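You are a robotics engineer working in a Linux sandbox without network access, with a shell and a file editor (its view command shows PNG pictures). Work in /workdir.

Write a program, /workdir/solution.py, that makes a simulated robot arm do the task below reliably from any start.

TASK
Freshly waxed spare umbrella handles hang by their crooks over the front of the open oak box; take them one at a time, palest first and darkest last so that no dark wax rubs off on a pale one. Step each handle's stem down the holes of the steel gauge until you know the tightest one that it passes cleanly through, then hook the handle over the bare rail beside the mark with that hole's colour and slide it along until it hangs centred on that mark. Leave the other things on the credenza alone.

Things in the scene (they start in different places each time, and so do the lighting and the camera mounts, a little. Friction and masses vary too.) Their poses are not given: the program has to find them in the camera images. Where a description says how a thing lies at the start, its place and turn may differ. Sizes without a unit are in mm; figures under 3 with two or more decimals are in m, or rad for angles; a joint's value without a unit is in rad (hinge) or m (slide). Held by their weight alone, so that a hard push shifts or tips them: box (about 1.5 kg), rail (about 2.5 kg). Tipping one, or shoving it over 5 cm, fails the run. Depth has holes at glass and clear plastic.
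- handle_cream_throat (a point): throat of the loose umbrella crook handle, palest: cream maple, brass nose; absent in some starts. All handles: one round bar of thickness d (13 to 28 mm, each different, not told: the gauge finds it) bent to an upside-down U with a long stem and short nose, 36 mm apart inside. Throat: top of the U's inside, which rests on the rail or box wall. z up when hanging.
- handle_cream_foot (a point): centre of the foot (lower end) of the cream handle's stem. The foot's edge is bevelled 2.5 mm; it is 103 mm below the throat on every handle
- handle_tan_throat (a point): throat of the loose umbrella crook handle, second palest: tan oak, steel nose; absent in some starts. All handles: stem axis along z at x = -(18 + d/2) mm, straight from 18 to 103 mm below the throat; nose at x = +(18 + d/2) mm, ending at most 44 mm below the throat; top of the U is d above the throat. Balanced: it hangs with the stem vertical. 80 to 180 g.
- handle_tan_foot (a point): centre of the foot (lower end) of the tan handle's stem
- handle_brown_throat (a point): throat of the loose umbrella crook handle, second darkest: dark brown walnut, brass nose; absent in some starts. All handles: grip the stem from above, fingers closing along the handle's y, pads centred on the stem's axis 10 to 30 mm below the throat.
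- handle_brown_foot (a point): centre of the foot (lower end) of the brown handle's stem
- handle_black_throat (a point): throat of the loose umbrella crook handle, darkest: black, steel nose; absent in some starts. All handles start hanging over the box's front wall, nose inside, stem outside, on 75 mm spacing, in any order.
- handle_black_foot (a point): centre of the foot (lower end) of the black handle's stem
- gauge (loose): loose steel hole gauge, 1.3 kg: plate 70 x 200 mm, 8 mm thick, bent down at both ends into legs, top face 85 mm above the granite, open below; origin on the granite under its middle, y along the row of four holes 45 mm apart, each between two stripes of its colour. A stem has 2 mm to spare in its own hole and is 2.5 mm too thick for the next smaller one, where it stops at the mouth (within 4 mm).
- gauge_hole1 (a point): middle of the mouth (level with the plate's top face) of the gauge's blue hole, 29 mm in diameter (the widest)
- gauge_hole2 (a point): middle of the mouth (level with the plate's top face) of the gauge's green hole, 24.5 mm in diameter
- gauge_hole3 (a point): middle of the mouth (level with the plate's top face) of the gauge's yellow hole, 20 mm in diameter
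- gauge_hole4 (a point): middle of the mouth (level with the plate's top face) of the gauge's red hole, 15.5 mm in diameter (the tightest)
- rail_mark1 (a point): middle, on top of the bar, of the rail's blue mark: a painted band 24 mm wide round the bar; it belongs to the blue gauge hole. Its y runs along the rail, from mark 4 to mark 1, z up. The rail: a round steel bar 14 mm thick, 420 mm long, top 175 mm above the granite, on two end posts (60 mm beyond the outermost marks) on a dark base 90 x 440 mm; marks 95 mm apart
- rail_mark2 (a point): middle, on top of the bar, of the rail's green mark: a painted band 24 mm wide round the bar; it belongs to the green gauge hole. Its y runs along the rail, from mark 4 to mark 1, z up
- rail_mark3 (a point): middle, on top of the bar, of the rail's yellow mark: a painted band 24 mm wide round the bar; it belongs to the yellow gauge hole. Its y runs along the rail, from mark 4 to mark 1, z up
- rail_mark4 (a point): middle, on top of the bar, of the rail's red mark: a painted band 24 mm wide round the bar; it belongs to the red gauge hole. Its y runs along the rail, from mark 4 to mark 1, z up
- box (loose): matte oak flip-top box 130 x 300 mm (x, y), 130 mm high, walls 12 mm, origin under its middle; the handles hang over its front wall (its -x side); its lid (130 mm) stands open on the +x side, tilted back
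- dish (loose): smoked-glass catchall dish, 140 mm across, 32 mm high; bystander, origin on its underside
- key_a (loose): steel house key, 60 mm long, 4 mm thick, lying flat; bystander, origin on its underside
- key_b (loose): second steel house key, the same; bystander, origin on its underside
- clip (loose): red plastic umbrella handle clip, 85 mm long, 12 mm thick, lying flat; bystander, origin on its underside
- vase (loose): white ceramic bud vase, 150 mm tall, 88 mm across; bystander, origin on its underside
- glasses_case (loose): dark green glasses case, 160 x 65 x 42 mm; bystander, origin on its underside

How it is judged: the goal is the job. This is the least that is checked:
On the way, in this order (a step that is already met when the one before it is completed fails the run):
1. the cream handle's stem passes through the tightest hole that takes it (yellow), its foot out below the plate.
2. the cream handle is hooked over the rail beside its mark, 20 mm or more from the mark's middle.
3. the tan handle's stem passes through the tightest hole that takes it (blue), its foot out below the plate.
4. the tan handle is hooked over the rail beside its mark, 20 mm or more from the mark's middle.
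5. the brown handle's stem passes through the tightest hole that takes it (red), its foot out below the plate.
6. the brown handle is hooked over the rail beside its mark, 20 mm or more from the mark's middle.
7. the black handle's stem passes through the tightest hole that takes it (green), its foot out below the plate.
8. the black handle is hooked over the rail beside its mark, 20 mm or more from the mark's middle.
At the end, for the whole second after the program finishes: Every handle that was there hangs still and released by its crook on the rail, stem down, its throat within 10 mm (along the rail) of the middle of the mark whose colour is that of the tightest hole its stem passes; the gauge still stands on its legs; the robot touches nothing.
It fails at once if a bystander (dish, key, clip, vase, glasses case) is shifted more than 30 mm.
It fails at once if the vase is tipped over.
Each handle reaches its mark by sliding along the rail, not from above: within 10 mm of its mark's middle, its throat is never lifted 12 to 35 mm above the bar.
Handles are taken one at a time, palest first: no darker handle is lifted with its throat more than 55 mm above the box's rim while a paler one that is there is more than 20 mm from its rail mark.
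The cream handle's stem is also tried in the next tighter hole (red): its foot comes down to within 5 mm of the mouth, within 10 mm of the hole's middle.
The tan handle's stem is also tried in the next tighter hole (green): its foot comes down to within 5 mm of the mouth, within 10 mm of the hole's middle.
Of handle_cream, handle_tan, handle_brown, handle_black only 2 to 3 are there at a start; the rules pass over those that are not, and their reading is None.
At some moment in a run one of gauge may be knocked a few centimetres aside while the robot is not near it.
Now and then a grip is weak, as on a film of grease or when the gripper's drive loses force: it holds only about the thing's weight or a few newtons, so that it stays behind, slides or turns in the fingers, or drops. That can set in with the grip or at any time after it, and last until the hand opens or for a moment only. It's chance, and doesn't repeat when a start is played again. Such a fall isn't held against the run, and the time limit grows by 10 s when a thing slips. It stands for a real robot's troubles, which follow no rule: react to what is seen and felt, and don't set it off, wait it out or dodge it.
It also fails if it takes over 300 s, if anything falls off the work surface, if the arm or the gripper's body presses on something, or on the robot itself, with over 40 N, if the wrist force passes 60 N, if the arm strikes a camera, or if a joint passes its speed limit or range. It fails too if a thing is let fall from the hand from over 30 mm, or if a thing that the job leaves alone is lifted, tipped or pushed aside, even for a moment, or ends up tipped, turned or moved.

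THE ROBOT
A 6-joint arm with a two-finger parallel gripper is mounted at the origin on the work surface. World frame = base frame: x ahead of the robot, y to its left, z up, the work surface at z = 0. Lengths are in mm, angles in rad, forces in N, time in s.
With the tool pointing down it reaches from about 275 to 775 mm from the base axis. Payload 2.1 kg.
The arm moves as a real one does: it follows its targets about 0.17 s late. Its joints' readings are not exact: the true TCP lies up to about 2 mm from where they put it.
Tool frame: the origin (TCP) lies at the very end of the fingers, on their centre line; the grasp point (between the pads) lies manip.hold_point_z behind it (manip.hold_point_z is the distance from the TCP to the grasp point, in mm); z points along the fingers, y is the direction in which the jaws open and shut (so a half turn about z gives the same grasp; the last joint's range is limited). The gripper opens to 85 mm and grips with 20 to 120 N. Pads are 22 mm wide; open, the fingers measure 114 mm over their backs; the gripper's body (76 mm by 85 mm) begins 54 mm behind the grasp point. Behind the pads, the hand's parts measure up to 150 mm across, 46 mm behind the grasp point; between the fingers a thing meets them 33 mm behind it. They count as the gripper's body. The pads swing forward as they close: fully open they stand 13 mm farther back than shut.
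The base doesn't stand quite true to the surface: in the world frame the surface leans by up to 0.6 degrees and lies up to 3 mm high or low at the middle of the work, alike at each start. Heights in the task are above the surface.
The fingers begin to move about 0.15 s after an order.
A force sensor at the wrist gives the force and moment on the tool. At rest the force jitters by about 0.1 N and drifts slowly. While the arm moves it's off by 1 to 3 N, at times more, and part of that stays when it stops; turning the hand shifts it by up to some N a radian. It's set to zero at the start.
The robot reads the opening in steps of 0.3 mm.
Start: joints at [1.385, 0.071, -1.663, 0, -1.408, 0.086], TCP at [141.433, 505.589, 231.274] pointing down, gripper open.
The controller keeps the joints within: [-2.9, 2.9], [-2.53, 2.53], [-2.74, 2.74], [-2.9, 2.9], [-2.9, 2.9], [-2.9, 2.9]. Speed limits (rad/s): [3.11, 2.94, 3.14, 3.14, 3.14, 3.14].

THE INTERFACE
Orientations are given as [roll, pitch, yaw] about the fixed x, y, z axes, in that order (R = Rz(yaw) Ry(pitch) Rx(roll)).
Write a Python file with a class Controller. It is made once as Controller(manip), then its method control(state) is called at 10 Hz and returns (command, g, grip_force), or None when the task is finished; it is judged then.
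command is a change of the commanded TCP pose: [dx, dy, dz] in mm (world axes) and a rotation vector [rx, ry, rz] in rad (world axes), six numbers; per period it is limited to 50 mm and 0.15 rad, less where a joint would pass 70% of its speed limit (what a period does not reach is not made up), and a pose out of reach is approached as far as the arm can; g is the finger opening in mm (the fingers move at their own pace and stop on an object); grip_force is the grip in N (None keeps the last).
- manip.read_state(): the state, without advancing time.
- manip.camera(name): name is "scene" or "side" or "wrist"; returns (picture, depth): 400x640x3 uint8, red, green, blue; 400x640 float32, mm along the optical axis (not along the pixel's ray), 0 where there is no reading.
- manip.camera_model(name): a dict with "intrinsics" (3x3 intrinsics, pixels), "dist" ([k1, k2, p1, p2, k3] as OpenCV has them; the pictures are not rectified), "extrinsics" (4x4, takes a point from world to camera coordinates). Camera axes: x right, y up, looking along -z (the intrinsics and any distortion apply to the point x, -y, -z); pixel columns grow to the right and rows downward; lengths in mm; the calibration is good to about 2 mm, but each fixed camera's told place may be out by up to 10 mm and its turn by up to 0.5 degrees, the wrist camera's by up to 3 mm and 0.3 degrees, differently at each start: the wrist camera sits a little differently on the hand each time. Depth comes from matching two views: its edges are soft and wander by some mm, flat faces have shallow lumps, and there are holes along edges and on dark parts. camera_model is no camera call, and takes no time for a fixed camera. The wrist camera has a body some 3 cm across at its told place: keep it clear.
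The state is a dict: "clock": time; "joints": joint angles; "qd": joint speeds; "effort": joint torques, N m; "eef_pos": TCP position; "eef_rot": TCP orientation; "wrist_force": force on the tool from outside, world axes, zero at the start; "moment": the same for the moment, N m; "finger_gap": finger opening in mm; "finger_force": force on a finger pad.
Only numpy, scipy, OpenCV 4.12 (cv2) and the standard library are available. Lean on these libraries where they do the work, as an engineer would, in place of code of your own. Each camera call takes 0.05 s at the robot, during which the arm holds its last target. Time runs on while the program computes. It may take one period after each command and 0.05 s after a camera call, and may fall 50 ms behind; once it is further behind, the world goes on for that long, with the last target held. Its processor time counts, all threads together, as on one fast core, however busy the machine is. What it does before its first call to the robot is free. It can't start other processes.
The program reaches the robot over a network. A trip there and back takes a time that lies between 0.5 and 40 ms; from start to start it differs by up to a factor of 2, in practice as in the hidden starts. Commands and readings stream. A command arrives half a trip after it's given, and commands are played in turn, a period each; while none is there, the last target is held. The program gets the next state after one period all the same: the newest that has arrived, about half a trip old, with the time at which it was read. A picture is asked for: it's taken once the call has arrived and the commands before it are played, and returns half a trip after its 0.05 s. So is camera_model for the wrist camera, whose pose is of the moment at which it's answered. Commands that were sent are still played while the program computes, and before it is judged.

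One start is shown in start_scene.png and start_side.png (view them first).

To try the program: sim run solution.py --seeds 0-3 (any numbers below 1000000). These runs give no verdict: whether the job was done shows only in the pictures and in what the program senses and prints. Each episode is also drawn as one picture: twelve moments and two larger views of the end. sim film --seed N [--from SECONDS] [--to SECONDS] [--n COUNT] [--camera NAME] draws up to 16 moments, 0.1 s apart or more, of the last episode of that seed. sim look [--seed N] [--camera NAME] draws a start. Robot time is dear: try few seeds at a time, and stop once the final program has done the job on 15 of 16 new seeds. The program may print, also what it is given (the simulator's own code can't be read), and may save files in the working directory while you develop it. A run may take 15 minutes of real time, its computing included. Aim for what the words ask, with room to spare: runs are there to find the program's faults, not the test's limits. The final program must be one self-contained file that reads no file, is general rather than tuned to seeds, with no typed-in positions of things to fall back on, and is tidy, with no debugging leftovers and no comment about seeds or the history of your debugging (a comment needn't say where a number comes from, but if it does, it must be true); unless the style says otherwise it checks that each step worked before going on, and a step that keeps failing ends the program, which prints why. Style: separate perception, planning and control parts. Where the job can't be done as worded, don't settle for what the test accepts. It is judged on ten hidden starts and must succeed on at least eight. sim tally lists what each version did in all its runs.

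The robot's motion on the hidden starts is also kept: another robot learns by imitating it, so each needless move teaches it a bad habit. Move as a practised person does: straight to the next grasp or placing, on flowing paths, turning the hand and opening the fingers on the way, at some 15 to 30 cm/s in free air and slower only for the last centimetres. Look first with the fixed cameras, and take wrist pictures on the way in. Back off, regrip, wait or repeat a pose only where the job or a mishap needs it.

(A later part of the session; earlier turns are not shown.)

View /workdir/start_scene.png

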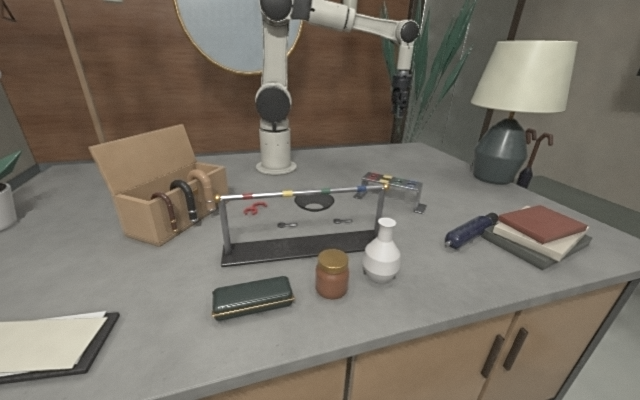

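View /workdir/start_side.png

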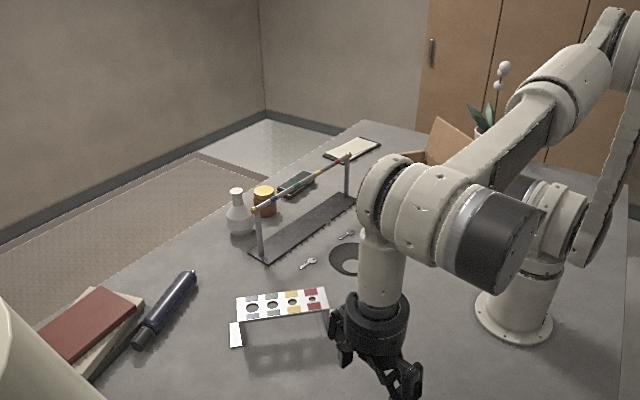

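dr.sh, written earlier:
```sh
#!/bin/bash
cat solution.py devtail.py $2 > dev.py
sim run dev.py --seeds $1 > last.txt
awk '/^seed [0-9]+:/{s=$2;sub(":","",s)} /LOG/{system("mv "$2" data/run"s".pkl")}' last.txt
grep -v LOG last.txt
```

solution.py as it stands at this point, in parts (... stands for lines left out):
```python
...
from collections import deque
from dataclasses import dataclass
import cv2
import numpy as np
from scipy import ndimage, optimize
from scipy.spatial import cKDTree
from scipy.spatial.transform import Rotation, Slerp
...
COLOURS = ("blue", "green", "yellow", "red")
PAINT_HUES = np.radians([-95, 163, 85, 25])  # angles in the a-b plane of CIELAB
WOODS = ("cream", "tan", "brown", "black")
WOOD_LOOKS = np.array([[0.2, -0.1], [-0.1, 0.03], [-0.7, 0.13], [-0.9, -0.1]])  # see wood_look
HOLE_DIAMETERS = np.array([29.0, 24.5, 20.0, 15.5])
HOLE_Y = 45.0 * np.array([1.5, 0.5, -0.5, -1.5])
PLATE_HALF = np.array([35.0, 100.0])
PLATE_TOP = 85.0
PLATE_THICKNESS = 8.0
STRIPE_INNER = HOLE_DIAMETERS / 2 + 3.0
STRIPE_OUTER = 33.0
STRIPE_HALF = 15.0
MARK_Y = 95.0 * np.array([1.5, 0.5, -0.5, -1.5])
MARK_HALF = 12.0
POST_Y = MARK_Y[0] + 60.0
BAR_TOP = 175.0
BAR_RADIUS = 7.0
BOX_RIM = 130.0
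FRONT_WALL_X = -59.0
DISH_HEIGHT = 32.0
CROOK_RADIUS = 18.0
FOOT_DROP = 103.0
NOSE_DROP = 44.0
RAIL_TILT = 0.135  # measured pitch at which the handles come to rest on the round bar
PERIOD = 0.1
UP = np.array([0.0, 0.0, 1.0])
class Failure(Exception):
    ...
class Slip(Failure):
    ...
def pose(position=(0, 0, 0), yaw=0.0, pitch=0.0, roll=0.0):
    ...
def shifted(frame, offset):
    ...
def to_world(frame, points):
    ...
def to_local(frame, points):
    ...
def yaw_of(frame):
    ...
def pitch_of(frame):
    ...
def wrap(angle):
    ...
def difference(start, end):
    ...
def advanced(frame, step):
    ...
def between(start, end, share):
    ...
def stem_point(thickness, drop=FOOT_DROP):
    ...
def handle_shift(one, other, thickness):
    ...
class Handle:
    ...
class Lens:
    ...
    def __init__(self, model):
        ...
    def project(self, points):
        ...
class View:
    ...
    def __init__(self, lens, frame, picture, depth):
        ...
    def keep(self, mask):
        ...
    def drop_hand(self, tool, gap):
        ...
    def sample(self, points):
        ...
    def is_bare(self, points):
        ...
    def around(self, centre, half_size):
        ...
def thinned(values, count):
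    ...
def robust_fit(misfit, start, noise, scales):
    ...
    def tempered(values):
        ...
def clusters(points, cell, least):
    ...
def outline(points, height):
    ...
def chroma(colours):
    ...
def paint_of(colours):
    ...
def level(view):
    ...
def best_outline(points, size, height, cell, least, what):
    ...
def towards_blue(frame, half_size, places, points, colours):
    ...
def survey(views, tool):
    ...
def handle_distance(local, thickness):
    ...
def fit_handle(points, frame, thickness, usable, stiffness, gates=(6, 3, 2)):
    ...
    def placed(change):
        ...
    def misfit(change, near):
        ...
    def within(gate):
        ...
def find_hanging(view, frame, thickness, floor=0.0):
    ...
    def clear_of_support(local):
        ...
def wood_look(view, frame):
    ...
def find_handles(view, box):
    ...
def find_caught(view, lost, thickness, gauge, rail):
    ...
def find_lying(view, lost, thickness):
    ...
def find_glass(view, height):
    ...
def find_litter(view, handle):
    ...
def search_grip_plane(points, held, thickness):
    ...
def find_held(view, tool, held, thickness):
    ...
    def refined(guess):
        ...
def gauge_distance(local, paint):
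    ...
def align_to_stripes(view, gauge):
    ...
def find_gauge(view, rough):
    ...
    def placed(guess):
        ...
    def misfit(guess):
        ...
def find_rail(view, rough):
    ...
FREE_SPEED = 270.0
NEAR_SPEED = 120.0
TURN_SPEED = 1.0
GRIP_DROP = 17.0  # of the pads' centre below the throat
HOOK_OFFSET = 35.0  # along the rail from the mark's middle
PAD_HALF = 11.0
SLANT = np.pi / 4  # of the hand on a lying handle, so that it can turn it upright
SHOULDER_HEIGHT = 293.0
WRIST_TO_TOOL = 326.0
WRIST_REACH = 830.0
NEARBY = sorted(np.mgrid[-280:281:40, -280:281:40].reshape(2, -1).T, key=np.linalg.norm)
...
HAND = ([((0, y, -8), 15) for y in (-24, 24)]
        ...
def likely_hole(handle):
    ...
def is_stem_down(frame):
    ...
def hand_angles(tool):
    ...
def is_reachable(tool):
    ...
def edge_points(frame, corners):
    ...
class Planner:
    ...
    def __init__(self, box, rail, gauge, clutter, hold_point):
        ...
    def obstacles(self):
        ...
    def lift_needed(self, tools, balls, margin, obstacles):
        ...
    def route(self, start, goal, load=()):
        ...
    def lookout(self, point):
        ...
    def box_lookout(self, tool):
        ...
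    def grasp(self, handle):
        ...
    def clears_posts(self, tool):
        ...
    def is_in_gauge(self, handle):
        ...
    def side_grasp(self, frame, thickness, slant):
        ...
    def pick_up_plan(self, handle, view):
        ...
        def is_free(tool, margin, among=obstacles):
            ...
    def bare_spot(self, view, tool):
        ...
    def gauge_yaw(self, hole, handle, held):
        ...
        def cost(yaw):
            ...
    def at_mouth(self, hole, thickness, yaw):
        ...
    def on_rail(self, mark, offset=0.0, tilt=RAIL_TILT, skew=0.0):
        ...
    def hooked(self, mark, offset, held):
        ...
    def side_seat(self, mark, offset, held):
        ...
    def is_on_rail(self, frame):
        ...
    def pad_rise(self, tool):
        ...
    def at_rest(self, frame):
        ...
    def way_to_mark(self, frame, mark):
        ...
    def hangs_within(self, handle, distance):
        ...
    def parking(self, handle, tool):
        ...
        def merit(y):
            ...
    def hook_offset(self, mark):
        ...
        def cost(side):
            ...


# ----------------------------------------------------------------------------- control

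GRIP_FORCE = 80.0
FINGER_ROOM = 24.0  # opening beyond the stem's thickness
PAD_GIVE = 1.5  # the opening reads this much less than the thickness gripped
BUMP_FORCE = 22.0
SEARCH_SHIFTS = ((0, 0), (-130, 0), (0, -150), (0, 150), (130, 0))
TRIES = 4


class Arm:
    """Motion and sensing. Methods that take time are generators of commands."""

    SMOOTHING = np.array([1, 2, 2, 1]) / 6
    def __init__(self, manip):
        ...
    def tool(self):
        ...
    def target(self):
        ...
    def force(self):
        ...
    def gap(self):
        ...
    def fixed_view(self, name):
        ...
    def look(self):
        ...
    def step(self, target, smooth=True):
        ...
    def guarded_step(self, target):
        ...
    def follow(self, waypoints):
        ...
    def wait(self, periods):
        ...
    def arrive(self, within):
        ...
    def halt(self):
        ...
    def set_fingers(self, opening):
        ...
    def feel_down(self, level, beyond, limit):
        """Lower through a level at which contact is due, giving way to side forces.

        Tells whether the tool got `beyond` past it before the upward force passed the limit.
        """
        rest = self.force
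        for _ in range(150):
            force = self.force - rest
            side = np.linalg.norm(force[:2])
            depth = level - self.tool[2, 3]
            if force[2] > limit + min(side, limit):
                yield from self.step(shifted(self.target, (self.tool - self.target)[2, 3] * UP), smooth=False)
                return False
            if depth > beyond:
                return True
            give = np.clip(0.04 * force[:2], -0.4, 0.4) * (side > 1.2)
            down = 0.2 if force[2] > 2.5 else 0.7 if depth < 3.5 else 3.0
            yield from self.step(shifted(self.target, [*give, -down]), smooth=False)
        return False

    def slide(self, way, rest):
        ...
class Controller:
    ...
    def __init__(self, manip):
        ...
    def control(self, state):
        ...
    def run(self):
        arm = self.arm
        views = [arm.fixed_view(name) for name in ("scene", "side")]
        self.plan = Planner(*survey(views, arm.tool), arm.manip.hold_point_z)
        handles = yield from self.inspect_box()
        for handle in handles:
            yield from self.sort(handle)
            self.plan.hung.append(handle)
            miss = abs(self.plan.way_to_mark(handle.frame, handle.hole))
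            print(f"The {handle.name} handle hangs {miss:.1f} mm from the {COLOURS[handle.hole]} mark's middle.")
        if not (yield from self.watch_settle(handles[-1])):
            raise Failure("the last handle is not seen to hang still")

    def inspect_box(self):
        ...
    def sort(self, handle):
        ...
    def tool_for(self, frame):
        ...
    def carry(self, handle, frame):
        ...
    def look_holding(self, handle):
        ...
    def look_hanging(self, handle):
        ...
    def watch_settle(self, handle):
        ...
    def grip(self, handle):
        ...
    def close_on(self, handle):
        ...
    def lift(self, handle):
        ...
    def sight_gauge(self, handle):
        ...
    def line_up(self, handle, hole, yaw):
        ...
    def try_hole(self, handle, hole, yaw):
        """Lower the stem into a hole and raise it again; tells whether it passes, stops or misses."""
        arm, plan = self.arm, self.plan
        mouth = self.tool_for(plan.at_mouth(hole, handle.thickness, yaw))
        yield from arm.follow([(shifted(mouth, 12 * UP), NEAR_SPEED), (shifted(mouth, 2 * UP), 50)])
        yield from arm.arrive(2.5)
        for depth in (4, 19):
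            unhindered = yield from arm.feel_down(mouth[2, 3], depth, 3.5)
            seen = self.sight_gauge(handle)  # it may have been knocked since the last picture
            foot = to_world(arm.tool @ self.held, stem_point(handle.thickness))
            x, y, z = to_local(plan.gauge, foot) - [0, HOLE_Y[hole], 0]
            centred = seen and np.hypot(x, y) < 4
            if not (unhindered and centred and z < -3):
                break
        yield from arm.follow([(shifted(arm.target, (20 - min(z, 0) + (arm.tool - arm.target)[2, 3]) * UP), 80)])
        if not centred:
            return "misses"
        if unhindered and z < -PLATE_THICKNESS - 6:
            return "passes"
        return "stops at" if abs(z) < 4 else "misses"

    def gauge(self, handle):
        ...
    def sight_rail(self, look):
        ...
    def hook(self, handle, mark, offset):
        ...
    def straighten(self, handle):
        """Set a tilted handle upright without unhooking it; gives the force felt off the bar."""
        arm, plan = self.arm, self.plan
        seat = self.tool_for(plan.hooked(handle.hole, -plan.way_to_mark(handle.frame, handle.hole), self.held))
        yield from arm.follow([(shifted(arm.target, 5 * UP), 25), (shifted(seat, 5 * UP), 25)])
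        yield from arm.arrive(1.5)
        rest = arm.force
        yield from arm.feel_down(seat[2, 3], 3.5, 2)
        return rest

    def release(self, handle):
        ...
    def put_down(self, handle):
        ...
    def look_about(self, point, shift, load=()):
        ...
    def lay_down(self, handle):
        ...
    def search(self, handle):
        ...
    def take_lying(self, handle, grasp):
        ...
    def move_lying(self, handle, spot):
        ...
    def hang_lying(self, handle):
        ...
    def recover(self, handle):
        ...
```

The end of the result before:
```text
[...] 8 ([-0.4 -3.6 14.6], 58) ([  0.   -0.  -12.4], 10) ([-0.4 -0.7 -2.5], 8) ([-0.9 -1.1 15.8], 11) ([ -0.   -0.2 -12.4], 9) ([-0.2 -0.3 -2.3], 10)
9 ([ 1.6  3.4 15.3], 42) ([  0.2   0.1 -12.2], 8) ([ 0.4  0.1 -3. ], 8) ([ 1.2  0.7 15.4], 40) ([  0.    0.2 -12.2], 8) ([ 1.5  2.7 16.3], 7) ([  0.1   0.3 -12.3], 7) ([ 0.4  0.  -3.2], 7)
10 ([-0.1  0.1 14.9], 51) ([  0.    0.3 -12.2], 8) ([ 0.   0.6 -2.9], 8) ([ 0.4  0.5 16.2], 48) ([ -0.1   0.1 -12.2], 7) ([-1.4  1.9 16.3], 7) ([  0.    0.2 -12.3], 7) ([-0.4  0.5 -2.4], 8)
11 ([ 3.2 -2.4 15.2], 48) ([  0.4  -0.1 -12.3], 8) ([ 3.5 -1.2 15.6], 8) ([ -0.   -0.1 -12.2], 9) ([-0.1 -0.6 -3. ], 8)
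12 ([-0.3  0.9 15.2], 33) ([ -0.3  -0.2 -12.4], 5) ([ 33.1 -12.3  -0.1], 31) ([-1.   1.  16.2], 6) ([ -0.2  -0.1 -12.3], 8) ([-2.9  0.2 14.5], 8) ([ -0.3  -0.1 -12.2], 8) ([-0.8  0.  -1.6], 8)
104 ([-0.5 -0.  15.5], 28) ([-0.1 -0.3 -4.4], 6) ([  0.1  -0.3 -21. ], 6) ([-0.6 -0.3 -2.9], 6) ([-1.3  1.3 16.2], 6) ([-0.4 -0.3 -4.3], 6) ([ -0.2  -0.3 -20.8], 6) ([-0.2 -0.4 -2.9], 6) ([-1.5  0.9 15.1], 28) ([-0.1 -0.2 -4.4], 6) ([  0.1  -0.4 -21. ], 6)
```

```bash
cd /workdir; cat edh.py - > ed12.py <<'E'
rep("for depth in (4, 19):","for depth in (CREEP_DEPTH, 20):")
rep("centred and z < -3)","centred and z < 1 - CREEP_DEPTH)")
rep("if abs(z) < 4 else","if -CREEP_DEPTH < z < 2 else")
rep("0.7 if depth < 3.5 else","0.7 if depth < CREEP_DEPTH else")
rep("BUMP_FORCE = 22.0\n","CREEP_DEPTH = 6.0  # the arm creeps until this far past where contact is due\nBUMP_FORCE = 22.0\n")
open('solution.py','w').write(s)
E
python3 ed12.py; ./dr.sh 5 inj.py; ./dr.sh 12,104,7
```

```text
seed 5: ran (107.75 s, 1.46 s of it while the program computed)
  peaks (forces smoothed over 0.04 s; joint_speed as a share of its limit): {'wrist_N': 17.71, 'joint_speed': 0.39}
  printed:
    The cream handle passes the yellow hole.
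    The cream handle stops at the red hole.
    The cream handle hangs 0.3 mm from the yellow mark's middle.
    INJECT (1, 'try_hole/follow', 1, 1.47, 999) 29.3
    The tan handle needs a new grip: it has turned in the fingers.
    The tan handle passes the blue hole.
    The tan handle stops at the green hole.
    The tan handle hangs 0.1 mm from the blue mark's middle.
seed 5 drawn, picture: /workdir/pics/film_49_5.png
1 run
seed 12: ran (63.87 s, 0.41 s of it while the program computed)
  peaks (forces smoothed over 0.04 s; joint_speed as a share of its limit): {'wrist_N': 10.82, 'joint_speed': 0.37}
  printed:
    The tan handle passes the blue hole.
    The tan handle misses the green hole.
    The tan handle stops at the green hole.
    The tan handle hangs 0.6 mm from the blue mark's middle.
    The brown handle passes the red hole.
    The brown handle hangs 0.8 mm from the red mark's middle.
    The black handle passes the green hole.
    The black handle stops at the yellow hole.
    The black handle hangs 0.6 mm from the green mark's middle.
seed 104: ran (64.38 s, 0.14 s of it while the program computed)
  peaks (forces smoothed over 0.04 s; joint_speed as a share of its limit): {'wrist_N': 9.39, 'joint_speed': 0.4}
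  printed:
    The cream handle passes the yellow hole.
    The cream handle stops at the red hole.
    The cream handle hangs 0.2 mm from the yellow mark's middle.
    The tan handle passes the blue hole.
    The tan handle misses the green hole.
    The tan handle stops at the green hole.
    The tan handle hangs 0.4 mm from the blue mark's middle.
    The brown handle passes the red hole.
    The brown handle hangs 1.0 mm from the red mark's middle.
seed 7: ran (62.91 s, 0.39 s of it while the program computed)
  peaks (forces smoothed over 0.04 s; joint_speed as a share of its limit): {'wrist_N': 10.68, 'joint_speed': 0.35}
  printed:
    The cream handle passes the yellow hole.
    The cream handle stops at the red hole.
    The cream handle hangs 0.4 mm from the yellow mark's middle.
    The tan handle passes the blue hole.
    The tan handle stops at the green hole.
    The tan handle hangs 0.4 mm from the blue mark's middle.
    The black handle passes the green hole.
    The black handle stops at the yellow hole.
    The black handle hangs 0.3 mm from the green mark's middle.
seed 7 drawn, picture: /workdir/pics/film_52_7.png
seed 12 drawn, picture: /workdir/pics/film_52_12.png
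seed 104 drawn, picture: /workdir/pics/film_52_104.png
3 run
```

```bash
cd /workdir; awk 'length>112{print FILENAME": "FNR}' solution.py; python3 - <<'E'
import re,ast
s=open('solution.py').read();t=ast.parse(s)
names={n.name for n in ast.walk(t) if isinstance(n,(ast.FunctionDef,ast.ClassDef))}|set(re.findall(r'^([A-Z_]+) =',s,re.M))
print([n for n in names if len(re.findall(r'\b'+n+r'\b',s))<2])
for f in ast.walk(t):
    if isinstance(f,ast.FunctionDef):
        N=[n for n in ast.walk(f) if isinstance(n,ast.Name)]
        u=({n.id for n in N if isinstance(n.ctx,ast.Store)}|{a.arg for a in f.args.args})-{n.id for n in N if isinstance(n.ctx,ast.Load)}-{'_','self'}
        if u:print(f.name,u)
E
sed -n '/-- planning/,/^class Controller/p' solution.py
```

```text
solution.py: 1023
solution.py: 1191
['Controller']
# ---------------------------------------------------------------------------- planning

FREE_SPEED = 270.0
NEAR_SPEED = 120.0
TURN_SPEED = 1.0
GRIP_DROP = 17.0  # of the pads' centre below the throat
HOOK_OFFSET = 35.0  # along the rail from the mark's middle
PAD_HALF = 11.0
SLANT = np.pi / 4  # of the hand on a lying handle, so that it can turn it upright
SHOULDER_HEIGHT = 293.0
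WRIST_TO_TOOL = 326.0
WRIST_REACH = 830.0
NEARBY = sorted(np.mgrid[-280:281:40, -280:281:40].reshape(2, -1).T, key=np.linalg.norm)
# The hand as balls in the tool's frame: fingertips, knuckles, body and camera.
HAND = ([((0, y, -8), 15) for y in (-24, 24)]
        + [((0, y, z), 25) for y in (-46, 46) for z in (-62, -90)]
        + [((0, 0, z), 48) for z in (-115, -170, -230)] + [((73, -22, -143), 32)])


def likely_hole(handle):
    """The hole at which to start gauging, by the thickness felt between the fingers."""
    return max(np.sum(HOLE_DIAMETERS > handle.thickness) - 1, 0)


def is_stem_down(frame):
    return abs(pitch_of(frame) - RAIL_TILT) < 0.17


def hand_angles(tool):
    """Yaw from the arm's own direction, pitch and roll of a tool; zero when it points down."""
    roll, pitch, yaw = Rotation.from_matrix(tool[:3, :3] * [1, -1, -1]).as_euler("xyz")
    return np.array([wrap(yaw - np.arctan2(tool[1, 3], tool[0, 3])), pitch, roll])


def is_reachable(tool):
    wrist = to_world(tool, [0, 0, -WRIST_TO_TOOL]) - SHOULDER_HEIGHT * UP
    return (np.hypot(*wrist[:2]) > 280 and np.linalg.norm(wrist) < WRIST_REACH
            and abs(hand_angles(tool)[0]) < 2.3)


def edge_points(frame, corners):
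    """Points along a polyline given in a frame."""
    return to_world(frame, np.vstack([np.linspace(a, b, 30) for a, b in zip(corners, corners[1:])]))


class Planner:
    """Knows where things stand; chooses tool poses and the paths between them."""

    def __init__(self, box, rail, gauge, clutter, hold_point):
        self.box, self.rail, self.gauge, self.clutter = box, rail, gauge, clutter
        self.hold_point = hold_point
        self.hung = []

    def obstacles(self):
        """Points along the tops of everything that the hand must pass over."""
        crowns = BOX_RIM + 28
        return np.vstack([
            self.clutter,
            edge_points(self.box, [(65, 150, BOX_RIM), (-65, 150, BOX_RIM), (-85, 125, crowns),
                                   (-85, -125, crowns), (-65, -150, BOX_RIM), (65, -150, BOX_RIM),
                                   (100, -150, 260), (100, 150, 260), (65, 150, BOX_RIM)]),
            edge_points(self.rail, [(0, -215, 5), (0, 215, 5)]),
            edge_points(self.gauge, [(-35, -100, 0), (-35, 100, 0), (35, 100, 0), (35, -100, 0),
                                     (-35, -100, 0)]),
            *(edge_points(h.frame, [(-30, 0, h.thickness), (30, 0, h.thickness)]) for h in self.hung)])

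    def lift_needed(self, tools, balls, margin, obstacles):
        """How far each tool pose must rise for balls fixed to it to clear the obstacles."""
        tree = cKDTree(obstacles[:, :2])
        lift = np.zeros(len(tools))
        for centre, radius in balls:
            places = tools[:, :3, :3] @ centre + tools[:, :3, 3]
            tops = [obstacles[near, 2].max(initial=-np.inf)
                    for near in tree.query_ball_point(places[:, :2], radius + margin)]
            lift = np.maximum(lift, np.array(tops) + 0.6 * (radius + margin) - places[:, 2])
        return lift

    def route(self, start, goal, load=()):
        """Waypoints of a path drawn taut over the obstacles; `load` is points in the tool's frame."""
        places = np.linspace(start[:3, 3], goal[:3, 3], 25)
        radius = np.hypot(places[:, 0], places[:, 1])
        places[:, :2] *= np.maximum(1, min(330, radius[0], radius[-1]) / radius)[:, None]
        angles = np.linspace(hand_angles(start), hand_angles(goal), len(places)) + [0, 0, np.pi]
        angles[:, 0] += np.arctan2(places[:, 1], places[:, 0])
        tools = np.array([pose(place, *turn) for place, turn in zip(places, angles)])
        lift = self.lift_needed(tools, HAND + [(point, 15) for point in load], 24, self.obstacles())
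        slopes = optimize.isotonic_regression(np.diff(lift), increasing=False).x
        tools[:, 2, 3] += lift[0] + np.r_[0, np.cumsum(slopes)]
        return [(tool, FREE_SPEED) for tool in tools] + [(goal, 1.5 * NEAR_SPEED)]

    def lookout(self, point):
        """A tool pose within reach that gives a wide view of the surface around a point."""
        radius = np.clip(np.hypot(*point[:2]) - 30, 295, 720)
        return pose(yaw=np.arctan2(point[1], point[0])) @ pose([radius, 0, 250], roll=np.pi)

    def box_lookout(self, tool):
        """A tool pose over the near end of the front wall, from which all handles show."""
        along = np.clip(to_local(self.box, tool[:3, 3])[1], -40, 40)
        return self.box @ pose([FRONT_WALL_X + 25, along, BOX_RIM + 110], pitch=np.pi)

    def grasp(self, handle):
        """The tool on the stem, camera away from the nose, leaning so as to be upright at the rail."""
        pads = to_world(handle.frame, stem_point(handle.thickness, GRIP_DROP))
        if self.is_in_gauge(handle):
            rise = max(self.gauge[2, 3] + self.hold_point + 4 - pads[2], 0)
            pads += rise * (UP + 0.35 * handle.frame[:3, 0])
        lean = np.clip(pitch_of(handle.frame) - RAIL_TILT, -0.2, 0.45)
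        pads -= 8 * max(lean, 0) * handle.frame[:3, 0]  # a tilted handle has the bar nearer its stem
        # On the rail the fingers must be square to the bar to pass it, however the handle hangs.
        yaw = yaw_of(self.on_rail(0) if self.is_on_rail(handle.frame) else handle.frame)
        tools = [pose(pads, yaw, np.pi + lean + extra) @ pose([0, 0, self.hold_point])
                 for extra in (0, 0.1, 0.2, 0.3)]
        return next((tool for tool in tools if self.clears_posts(tool)), tools[-1])

    def clears_posts(self, tool):
        """Whether the hand's knuckles are clear of the rail's ends, which may be close to the box."""
        x, y, z = to_local(tool, to_world(self.rail, [(0, end * POST_Y, -BAR_RADIUS) for end in (-1, 1)])).T
        return not np.any((abs(x) < 40) & (abs(y) < 95) & (z < -50))

    def is_in_gauge(self, handle):
        x, y, z = to_local(self.gauge, to_world(handle.frame, stem_point(handle.thickness, GRIP_DROP)))
        return abs(x) < 20 and abs(y) < 90 and z < 60

    def side_grasp(self, frame, thickness, slant):
        """The tool across the stem of a lying handle, slanted towards its crook."""
        face = np.sign(frame[2, 1])
        corner = stem_point(thickness, CROOK_RADIUS + thickness / 2) - [0, face * thickness / 4, 0]
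        square = frame @ pose(corner, roll=face * np.pi / 2) @ pose(yaw=face * np.pi / 2)
        return square @ pose(pitch=-slant) @ pose([-PAD_HALF * (slant > 0), 0, 0])

    def pick_up_plan(self, handle, view):
        """For a lying handle: (slanted grasp, None), or a square grasp and where to move it first."""
        surface, litter = find_litter(view, handle)
        lowest = min(handle.frame[2, 3], to_world(handle.frame, stem_point(handle.thickness))[2])
        obstacles = np.vstack([self.obstacles(), litter])
        obstacles = obstacles[obstacles[:, 2] > lowest + 3]

        def is_free(tool, margin, among=obstacles):
            return is_reachable(tool) and self.lift_needed(tool[None], HAND, margin, among)[0] == 0

        slanted = self.side_grasp(handle.frame, handle.thickness, SLANT)
        if abs(handle.frame[2, 1]) > 0.98 and is_free(slanted, 4):
            return slanted, None
        grasps = [self.side_grasp(handle.frame @ pose([0, 0, -along]), handle.thickness, slant) @ pose(yaw=turn)
                  for along in (0, 20, 40, 55) for slant in (0, 0.4) for turn in (0, np.pi)]
        grasps = [grasp for grasp in grasps if is_free(grasp, 1)]
        outward = np.arctan2(handle.frame[1, 3], handle.frame[0, 3])
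        roll = np.copysign(np.pi / 2, handle.frame[2, 1])
        footprint = np.array([(x, 0, z) for x in range(-60, 61, 15) for z in range(-115, 40, 15)])
        everything = np.vstack([obstacles, self.obstacles()])
        for shift in NEARBY:
            for turn in (0, -0.8, 0.8, -1.6, 1.6):
                spot = pose([*handle.frame[:2, 3] + shift, surface], outward + turn + roll, roll=roll)
                ground = to_world(spot, footprint)
                covered = handle_distance(to_local(handle.frame, ground), handle.thickness) < 20
                spot = shifted(spot, handle.thickness / 2 * UP)
                if (grasps and view.is_bare(ground[~covered])
                        and is_free(self.side_grasp(spot, handle.thickness, SLANT), 20, everything)):
                    for grasp in grasps:
                        if is_free(spot @ np.linalg.inv(handle.frame) @ grasp, 10, everything):
                            return grasp, spot
        raise Failure(f"the {handle.name} handle lies where the hand cannot take it")

    def bare_spot(self, view, tool):
        """The upright tool with its tip on the nearest open patch of the surface, or None."""
        surface = np.median(view.points[abs(view.points[:, 2]) < 12, 2])
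        patch = np.array([(x, y, 0) for x in range(-75, 76, 15) for y in range(-75, 76, 15)])
        obstacles = self.obstacles()
        for x, y in tool[:2, 3] + NEARBY:
            spot = pose([x, y, surface], np.arctan2(y, x), roll=np.pi)
            if (380 < np.hypot(x, y) < 640 and view.is_bare(to_world(spot, patch))
                    and self.lift_needed(spot[None], [((0, 0, 0), 0)], 135, obstacles)[0] == 0):
                return spot
        return None

    def gauge_yaw(self, hole, handle, held):
        """The handle's yaw at the gauge: least turning that keeps the stripes in sight."""
        stripes = to_world(self.gauge, [(x, y, 0) for x in (-24, 24) for y in HOLE_Y])
        mouth, tighter = to_world(self.gauge, [(0, HOLE_Y[k], 0) for k in (hole, min(hole + 1, 3))])
        now, then = yaw_of(handle.frame), yaw_of(self.on_rail(hole))

        def cost(yaw):
            local = np.array([to_local(pose(place, yaw), stripes) for place in (mouth, tighter)])
            seen = np.min(np.sum(local[..., 0] < 0.5 * abs(local[..., 1]) - 5, axis=1) + [0, 1])
            tool = shifted(self.at_mouth(hole, handle.thickness, yaw), 60 * UP) @ np.linalg.inv(held)
            return (wrap(yaw - now) ** 2 + wrap(yaw - then) ** 2 + 2 * max(0, 5 - seen)
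                    + 6 * (not is_reachable(tool)))

        facing_base = np.arctan2(-mouth[1], -mouth[0])
        return min(facing_base + np.linspace(-2, 2, 41), key=cost)

    def at_mouth(self, hole, thickness, yaw):
        """The upright handle with its foot in the middle of a hole's mouth."""
        return pose(to_world(self.gauge, [0, HOLE_Y[hole], 0]), yaw) @ pose(-stem_point(thickness))

    def on_rail(self, mark, offset=0.0, tilt=RAIL_TILT, skew=0.0):
        """The handle resting on the bar at or beside a mark, its nose towards the robot."""
        top = to_world(self.rail, [0, MARK_Y[mark] + offset, 0])
        yaw = yaw_of(self.rail) + np.pi * (self.rail[:2, 0] @ top[:2] > 0)
        resting = pose((BAR_RADIUS - CROOK_RADIUS) * UP, pitch=RAIL_TILT) @ pose(CROOK_RADIUS * UP)
        return pose(top - BAR_RADIUS * UP, yaw + skew, tilt - RAIL_TILT) @ resting

    def hooked(self, mark, offset, held):
        """The handle on the bar, as near to its resting pose as a square, upright hand can put it."""
        in_upright_hand = pose(pitch=np.pi) @ held
        tilt = max(RAIL_TILT, pitch_of(in_upright_hand) - 0.08)
        return self.on_rail(mark, offset, tilt, yaw_of(in_upright_hand))

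    def side_seat(self, mark, offset, held):
        """The steepest tool pose that puts the bar between inner finger and nose in a side grasp."""
        frames = [self.on_rail(mark, offset, 0) @ pose([-6.5, 0, 0], roll=roll) for roll in (-0.35, 0.35)]
        return min((frame @ np.linalg.inv(held) for frame in frames), key=lambda tool: tool[2, 2])

    def is_on_rail(self, frame):
        crook = to_local(self.rail, to_world(frame, [0, 0, -CROOK_RADIUS]))
        return np.hypot(crook[0], crook[2] + BAR_RADIUS) < CROOK_RADIUS

    def pad_rise(self, tool):
        """How far a tool pose must rise for the pads to clear the bar; zero in a proper grip."""
        axis = to_world(self.rail, to_local(self.rail, tool[:3, 3]) * [0, 1, 0] - BAR_RADIUS * UP)
        x, _, z = to_local(tool, axis - np.outer(np.arange(60), UP)).T
        return np.argmax(np.hypot(np.maximum(abs(x) - PAD_HALF, 0), np.maximum(z, 0)) > BAR_RADIUS)

    def at_rest(self, frame):
        """The pose into which a hooked handle swings when it is let go."""
        crook = to_world(frame, [0, 0, -CROOK_RADIUS])
        return pose(crook, yaw_of(frame), RAIL_TILT * self.is_on_rail(frame)) @ pose([0, 0, CROOK_RADIUS])

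    def way_to_mark(self, frame, mark):
        return MARK_Y[mark] - to_local(self.rail, frame[:3, 3])[1]

    def hangs_within(self, handle, distance):
        """Whether a gauged handle hangs on the rail this near its mark."""
        return self.is_on_rail(handle.frame) and abs(self.way_to_mark(handle.frame, handle.hole)) < distance

    def parking(self, handle, tool):
        """Mark and offset of bare rail on which to regrip, clear of handles and of that mark."""
        mark = likely_hole(handle)

        def merit(y):
            room = min([abs(y - MARK_Y[other.hole]) for other in self.hung] + [2 * abs(y - MARK_Y[mark]), 90])
            return room, -abs(y - to_local(self.rail, tool[:3, 3])[1])

        bare = [y + side for y in MARK_Y for side in (-47.5, -28, 28, 47.5) if abs(y + side) < MARK_Y[0]]
        return mark, max(bare, key=merit) - MARK_Y[mark]

    def hook_offset(self, mark):
        """The side of a mark to hook on: clear of posts and handles, else nearer the gauge."""
        def cost(side):
            neighbour = mark - side
            way = np.linalg.norm(self.on_rail(mark, side)[:3, 3] - self.gauge[:3, 3])
            return neighbour not in range(4), any(h.hole == neighbour for h in self.hung), way

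        return HOOK_OFFSET * min((-1, 1), key=cost)


# ----------------------------------------------------------------------------- control

GRIP_FORCE = 80.0
FINGER_ROOM = 24.0  # opening beyond the stem's thickness
PAD_GIVE = 1.5  # the opening reads this much less than the thickness gripped
CREEP_DEPTH = 6.0  # the arm creeps until this far past where contact is due
BUMP_FORCE = 22.0
SEARCH_SHIFTS = ((0, 0), (-130, 0), (0, -150), (0, 150), (130, 0))
TRIES = 4


class Arm:
    """Motion and sensing. Methods that take time are generators of commands."""

    SMOOTHING = np.array([1, 2, 2, 1]) / 6

    def __init__(self, manip):
        self.manip = manip
        self.state = manip.read_state()
        model = manip.camera_model("wrist")
        self.lens = Lens(model)
        self.mount = np.linalg.inv(model["extrinsics"] @ self.tool)
        self.opening = self.state["finger_gap"]
        self.least_gap = None  # a narrower opening means that the load has gone
        self.commanded = self.tool
        self.targets = deque([self.tool] * len(self.SMOOTHING), len(self.SMOOTHING))

    @property
    def tool(self):
        return pose(self.state["eef_pos"], *self.state["eef_rot"][::-1])

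    @property
    def target(self):
        return self.targets[-1]

    @property
    def force(self):
        return np.array(self.state["wrist_force"])

    @property
    def gap(self):
        return self.state["finger_gap"]

    def fixed_view(self, name):
        model = self.manip.camera_model(name)
        return View(Lens(model), np.linalg.inv(model["extrinsics"]), *self.manip.camera(name))

    def look(self):
        """A wrist view, and the tool's pose when it was taken, early in the camera call."""
        self.state = self.manip.read_state()
        before, asked = self.tool, self.state["clock"]
        picture, depth = self.manip.camera("wrist")
        self.state = self.manip.read_state()
        tool = between(before, self.tool, (1 - 0.05 / max(self.state["clock"] - asked, 0.05)) / 2)
        view = View(self.lens, tool @ self.mount, picture, depth)
        view.drop_hand(tool, self.gap)
        return view, tool

    def step(self, target, smooth=True):
        """One period towards a target; averaging the last targets rounds corners and ramps speed."""
        self.targets.extend([target] * (1 if smooth else len(self.SMOOTHING)))
        command = self.SMOOTHING @ [difference(self.commanded, frame) for frame in self.targets]
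        self.commanded = advanced(self.commanded, command)
        yield command, self.opening, GRIP_FORCE
        if self.least_gap is not None and self.gap < self.least_gap:
            self.least_gap = None
            raise Slip("it left the fingers")

    def guarded_step(self, target):
        """A step through what should be free air; on a bump, the arm gives way instead."""
        if np.linalg.norm(self.force) > BUMP_FORCE:
            yield from self.step(shifted(self.tool, 2 * self.force / np.linalg.norm(self.force)), smooth=False)
            yield from self.wait(4)
            raise Slip("the hand bumped into something")
        yield from self.step(target)

    def follow(self, waypoints):
        """Run through (pose, speed) waypoints; the arm is still under way at the end."""
        frames, times = [self.target], [0.0]
        for frame, speed in waypoints:
            way, turn = np.linalg.norm(difference(frames[-1], frame).reshape(2, 3), axis=1)
            frames.append(frame)
            times.append(times[-1] + max(way / speed, turn / TURN_SPEED, 1e-6))
        frames = np.array(frames)
        turning = Slerp(times, Rotation.from_matrix(frames[:, :3, :3]))
        for time in np.linspace(0, times[-1], int(np.ceil(times[-1] / PERIOD)) + 1)[1:]:
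            target = pose([np.interp(time, times, axis) for axis in frames[:, :3, 3].T])
            target[:3, :3] = turning(time).as_matrix()
            yield from self.guarded_step(target)

    def wait(self, periods):
        for _ in range(periods):
            yield from self.step(self.target)

    def arrive(self, within):
        """Let the arm catch up with its target."""
        for _ in range(20):
            if np.linalg.norm(difference(self.tool, self.target)[:3]) < within:
                return
            was = self.tool
            yield from self.guarded_step(self.target)
            if np.linalg.norm(difference(was, self.tool)[:3]) < 0.1:
                within = max(within, 4)  # friction can hold it a little short
        raise Failure("the arm does not reach its target")

    def halt(self):
        """Give up the rest of the path and come to a stand."""
        self.targets.extend([self.commanded] * len(self.SMOOTHING))
        yield from self.arrive(3)

    def set_fingers(self, opening):
        """Open or close the fingers and wait until they stand or are nearly there."""
        self.opening, self.least_gap = opening, None
        for period in range(20):
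            was = self.gap
            yield from self.step(self.target)
            if period >= 2 and (abs(self.gap - was) < 0.4 or abs(self.gap - opening) < 6):
                return

    def feel_down(self, level, beyond, limit):
        """Lower through a level at which contact is due, giving way to side forces.

        Tells whether the tool got `beyond` past it before the upward force passed the limit.
        """
        rest = self.force
        for _ in range(150):
            force = self.force - rest
            side = np.linalg.norm(force[:2])
            depth = level - self.tool[2, 3]
            if force[2] > limit + min(side, limit):
                yield from self.step(shifted(self.target, (self.tool - self.target)[2, 3] * UP), smooth=False)
                return False
            if depth > beyond:
                return True
            give = np.clip(0.04 * force[:2], -0.4, 0.4) * (side > 1.2)
            down = 0.2 if force[2] > 2.5 else 0.7 if depth < CREEP_DEPTH else 3.0
            yield from self.step(shifted(self.target, [*give, -down]), smooth=False)
        return False

    def slide(self, way, rest):
        """Move along a support, keeping a light pressure on it."""
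        periods = int(np.linalg.norm(way) / 5) + 3
        for share in np.diff(1 - np.cos(np.linspace(0, np.pi, periods + 1))) / 2:
            rise = np.clip(0.025 * ((self.force - rest)[2] - 2), -0.05, 0.3)
            yield from self.step(shifted(self.target, share * way + rise * UP), smooth=False)
        yield from self.arrive(2)


class Controller:
```

```bash
cd /workdir; cat edh.py - > ed13.py <<'E'
rep('''mm from the {COLOURS[handle.hole]} mark's middle.")''','''mm off centre on the {COLOURS[handle.hole]} mark.")'''.replace("off centre on the ",'off centre"\n                  f" on the '))
rep('''        seat = self.tool_for(plan.hooked(handle.hole, -plan.way_to_mark(handle.frame, handle.hole), self.held))
''' if False else '''        seat = self.tool_for(plan.hooked(handle.hole, -plan.way_to_mark(handle.frame, handle.hole), self.held))
''','''        offset = -plan.way_to_mark(handle.frame, handle.hole)
        seat = self.tool_for(plan.hooked(handle.hole, offset, self.held))
''')
open('solution.py','w').write(s)
E
python3 ed13.py; awk 'length>112' solution.py; md5sum solution.py; sim run solution.py --seeds 200-207 | grep -v printed
```

```text
        yield from arm.follow([(shifted(arm.target, (20 - min(z, 0) + (arm.tool - arm.target)[2, 3]) * UP), 80)])
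a0f9eed7d3638eaf5669ce0b27cf3c14  solution.py
seed 200: ran (59.51 s, 0.38 s of it while the program computed)
  peaks (forces smoothed over 0.04 s; joint_speed as a share of its limit): {'wrist_N': 9.71, 'joint_speed': 0.38}
    The cream handle passes the yellow hole.
    The cream handle stops at the red hole.
    The cream handle hangs 0.1 mm off centre on the yellow mark.
    The tan handle passes the blue hole.
    The tan handle stops at the green hole.
    The tan handle hangs 0.6 mm off centre on the blue mark.
    The black handle passes the green hole.
    The black handle stops at the yellow hole.
    The black handle hangs 0.2 mm off centre on the green mark.
seed 201: ran (62.26 s, 0.07 s of it while the program computed)
  peaks (forces smoothed over 0.04 s; joint_speed as a share of its limit): {'wrist_N': 8.88, 'joint_speed': 0.26}
    The cream handle passes the yellow hole.
    The cream handle stops at the red hole.
    The cream handle hangs 0.7 mm off centre on the yellow mark.
    The tan handle passes the blue hole.
    The tan handle stops at the green hole.
    The tan handle hangs 0.9 mm off centre on the blue mark.
    The black handle passes the green hole.
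    The black handle stops at the yellow hole.
    The black handle hangs 0.6 mm off centre on the green mark.
seed 202: ran (43.53 s, 0.05 s of it while the program computed)
  peaks (forces smoothed over 0.04 s; joint_speed as a share of its limit): {'wrist_N': 11.27, 'joint_speed': 0.3}
    The tan handle passes the blue hole.
    The tan handle stops at the green hole.
    The tan handle hangs 0.8 mm off centre on the blue mark.
    The black handle passes the green hole.
    The black handle stops at the yellow hole.
    The black handle hangs 1.0 mm off centre on the green mark.
seed 203: ran (42.89 s, 0.17 s of it while the program computed)
  peaks (forces smoothed over 0.04 s; joint_speed as a share of its limit): {'wrist_N': 7.88, 'joint_speed': 0.31}
    The cream handle passes the yellow hole.
    The cream handle stops at the red hole.
    The cream handle hangs 0.4 mm off centre on the yellow mark.
    The tan handle passes the blue hole.
    The tan handle stops at the green hole.
    The tan handle hangs 0.0 mm off centre on the blue mark.
seed 204: ran (41.73 s, 0.31 s of it while the program computed)
  peaks (forces smoothed over 0.04 s; joint_speed as a share of its limit): {'wrist_N': 7.94, 'joint_speed': 0.28}
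    The brown handle passes the red hole.
    The brown handle hangs 0.1 mm off centre on the red mark.
    The black handle passes the green hole.
    The black handle stops at the yellow hole.
    The black handle hangs 0.1 mm off centre on the green mark.
seed 205: ran (43.26 s, 0.07 s of it while the program computed)
  peaks (forces smoothed over 0.04 s; joint_speed as a share of its limit): {'wrist_N': 9.36, 'joint_speed': 0.35}
    The cream handle passes the yellow hole.
    The cream handle stops at the red hole.
    The cream handle hangs 1.1 mm off centre on the yellow mark.
    The tan handle passes the blue hole.
    The tan handle stops at the green hole.
    The tan handle hangs 0.9 mm off centre on the blue mark.
seed 206: ran (40.25 s, 0.05 s of it while the program computed)
  peaks (forces smoothed over 0.04 s; joint_speed as a share of its limit): {'wrist_N': 7.85, 'joint_speed': 0.35}
    The brown handle passes the red hole.
    The brown handle hangs 0.7 mm off centre on the red mark.
    The black handle passes the green hole.
    The black handle stops at the yellow hole.
    The black handle hangs 0.1 mm off centre on the green mark.
seed 207: ran (42.72 s, 0.37 s of it while the program computed)
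  peaks (forces smoothed over 0.04 s; joint_speed as a share of its limit): {'wrist_N': 9.64, 'joint_speed': 0.28}
    The cream handle passes the yellow hole.
    The cream handle stops at the red hole.
    The cream handle hangs 0.5 mm off centre on the yellow mark.
    The tan handle passes the blue hole.
    The tan handle stops at the green hole.
    The tan handle hangs 1.2 mm off centre on the blue mark.
seed 200 drawn, picture: /workdir/pics/film_60_200.png
seed 201 drawn, picture: /workdir/pics/film_60_201.png
seed 202 drawn, picture: /workdir/pics/film_60_202.png
seed 203 drawn, picture: /workdir/pics/film_60_203.png
seed 204 drawn, picture: /workdir/pics/film_60_204.png
seed 205 drawn, picture: /workdir/pics/film_60_205.png
seed 206 drawn, picture: /workdir/pics/film_60_206.png
seed 207 drawn, picture: /workdir/pics/film_60_207.png
8 run
```

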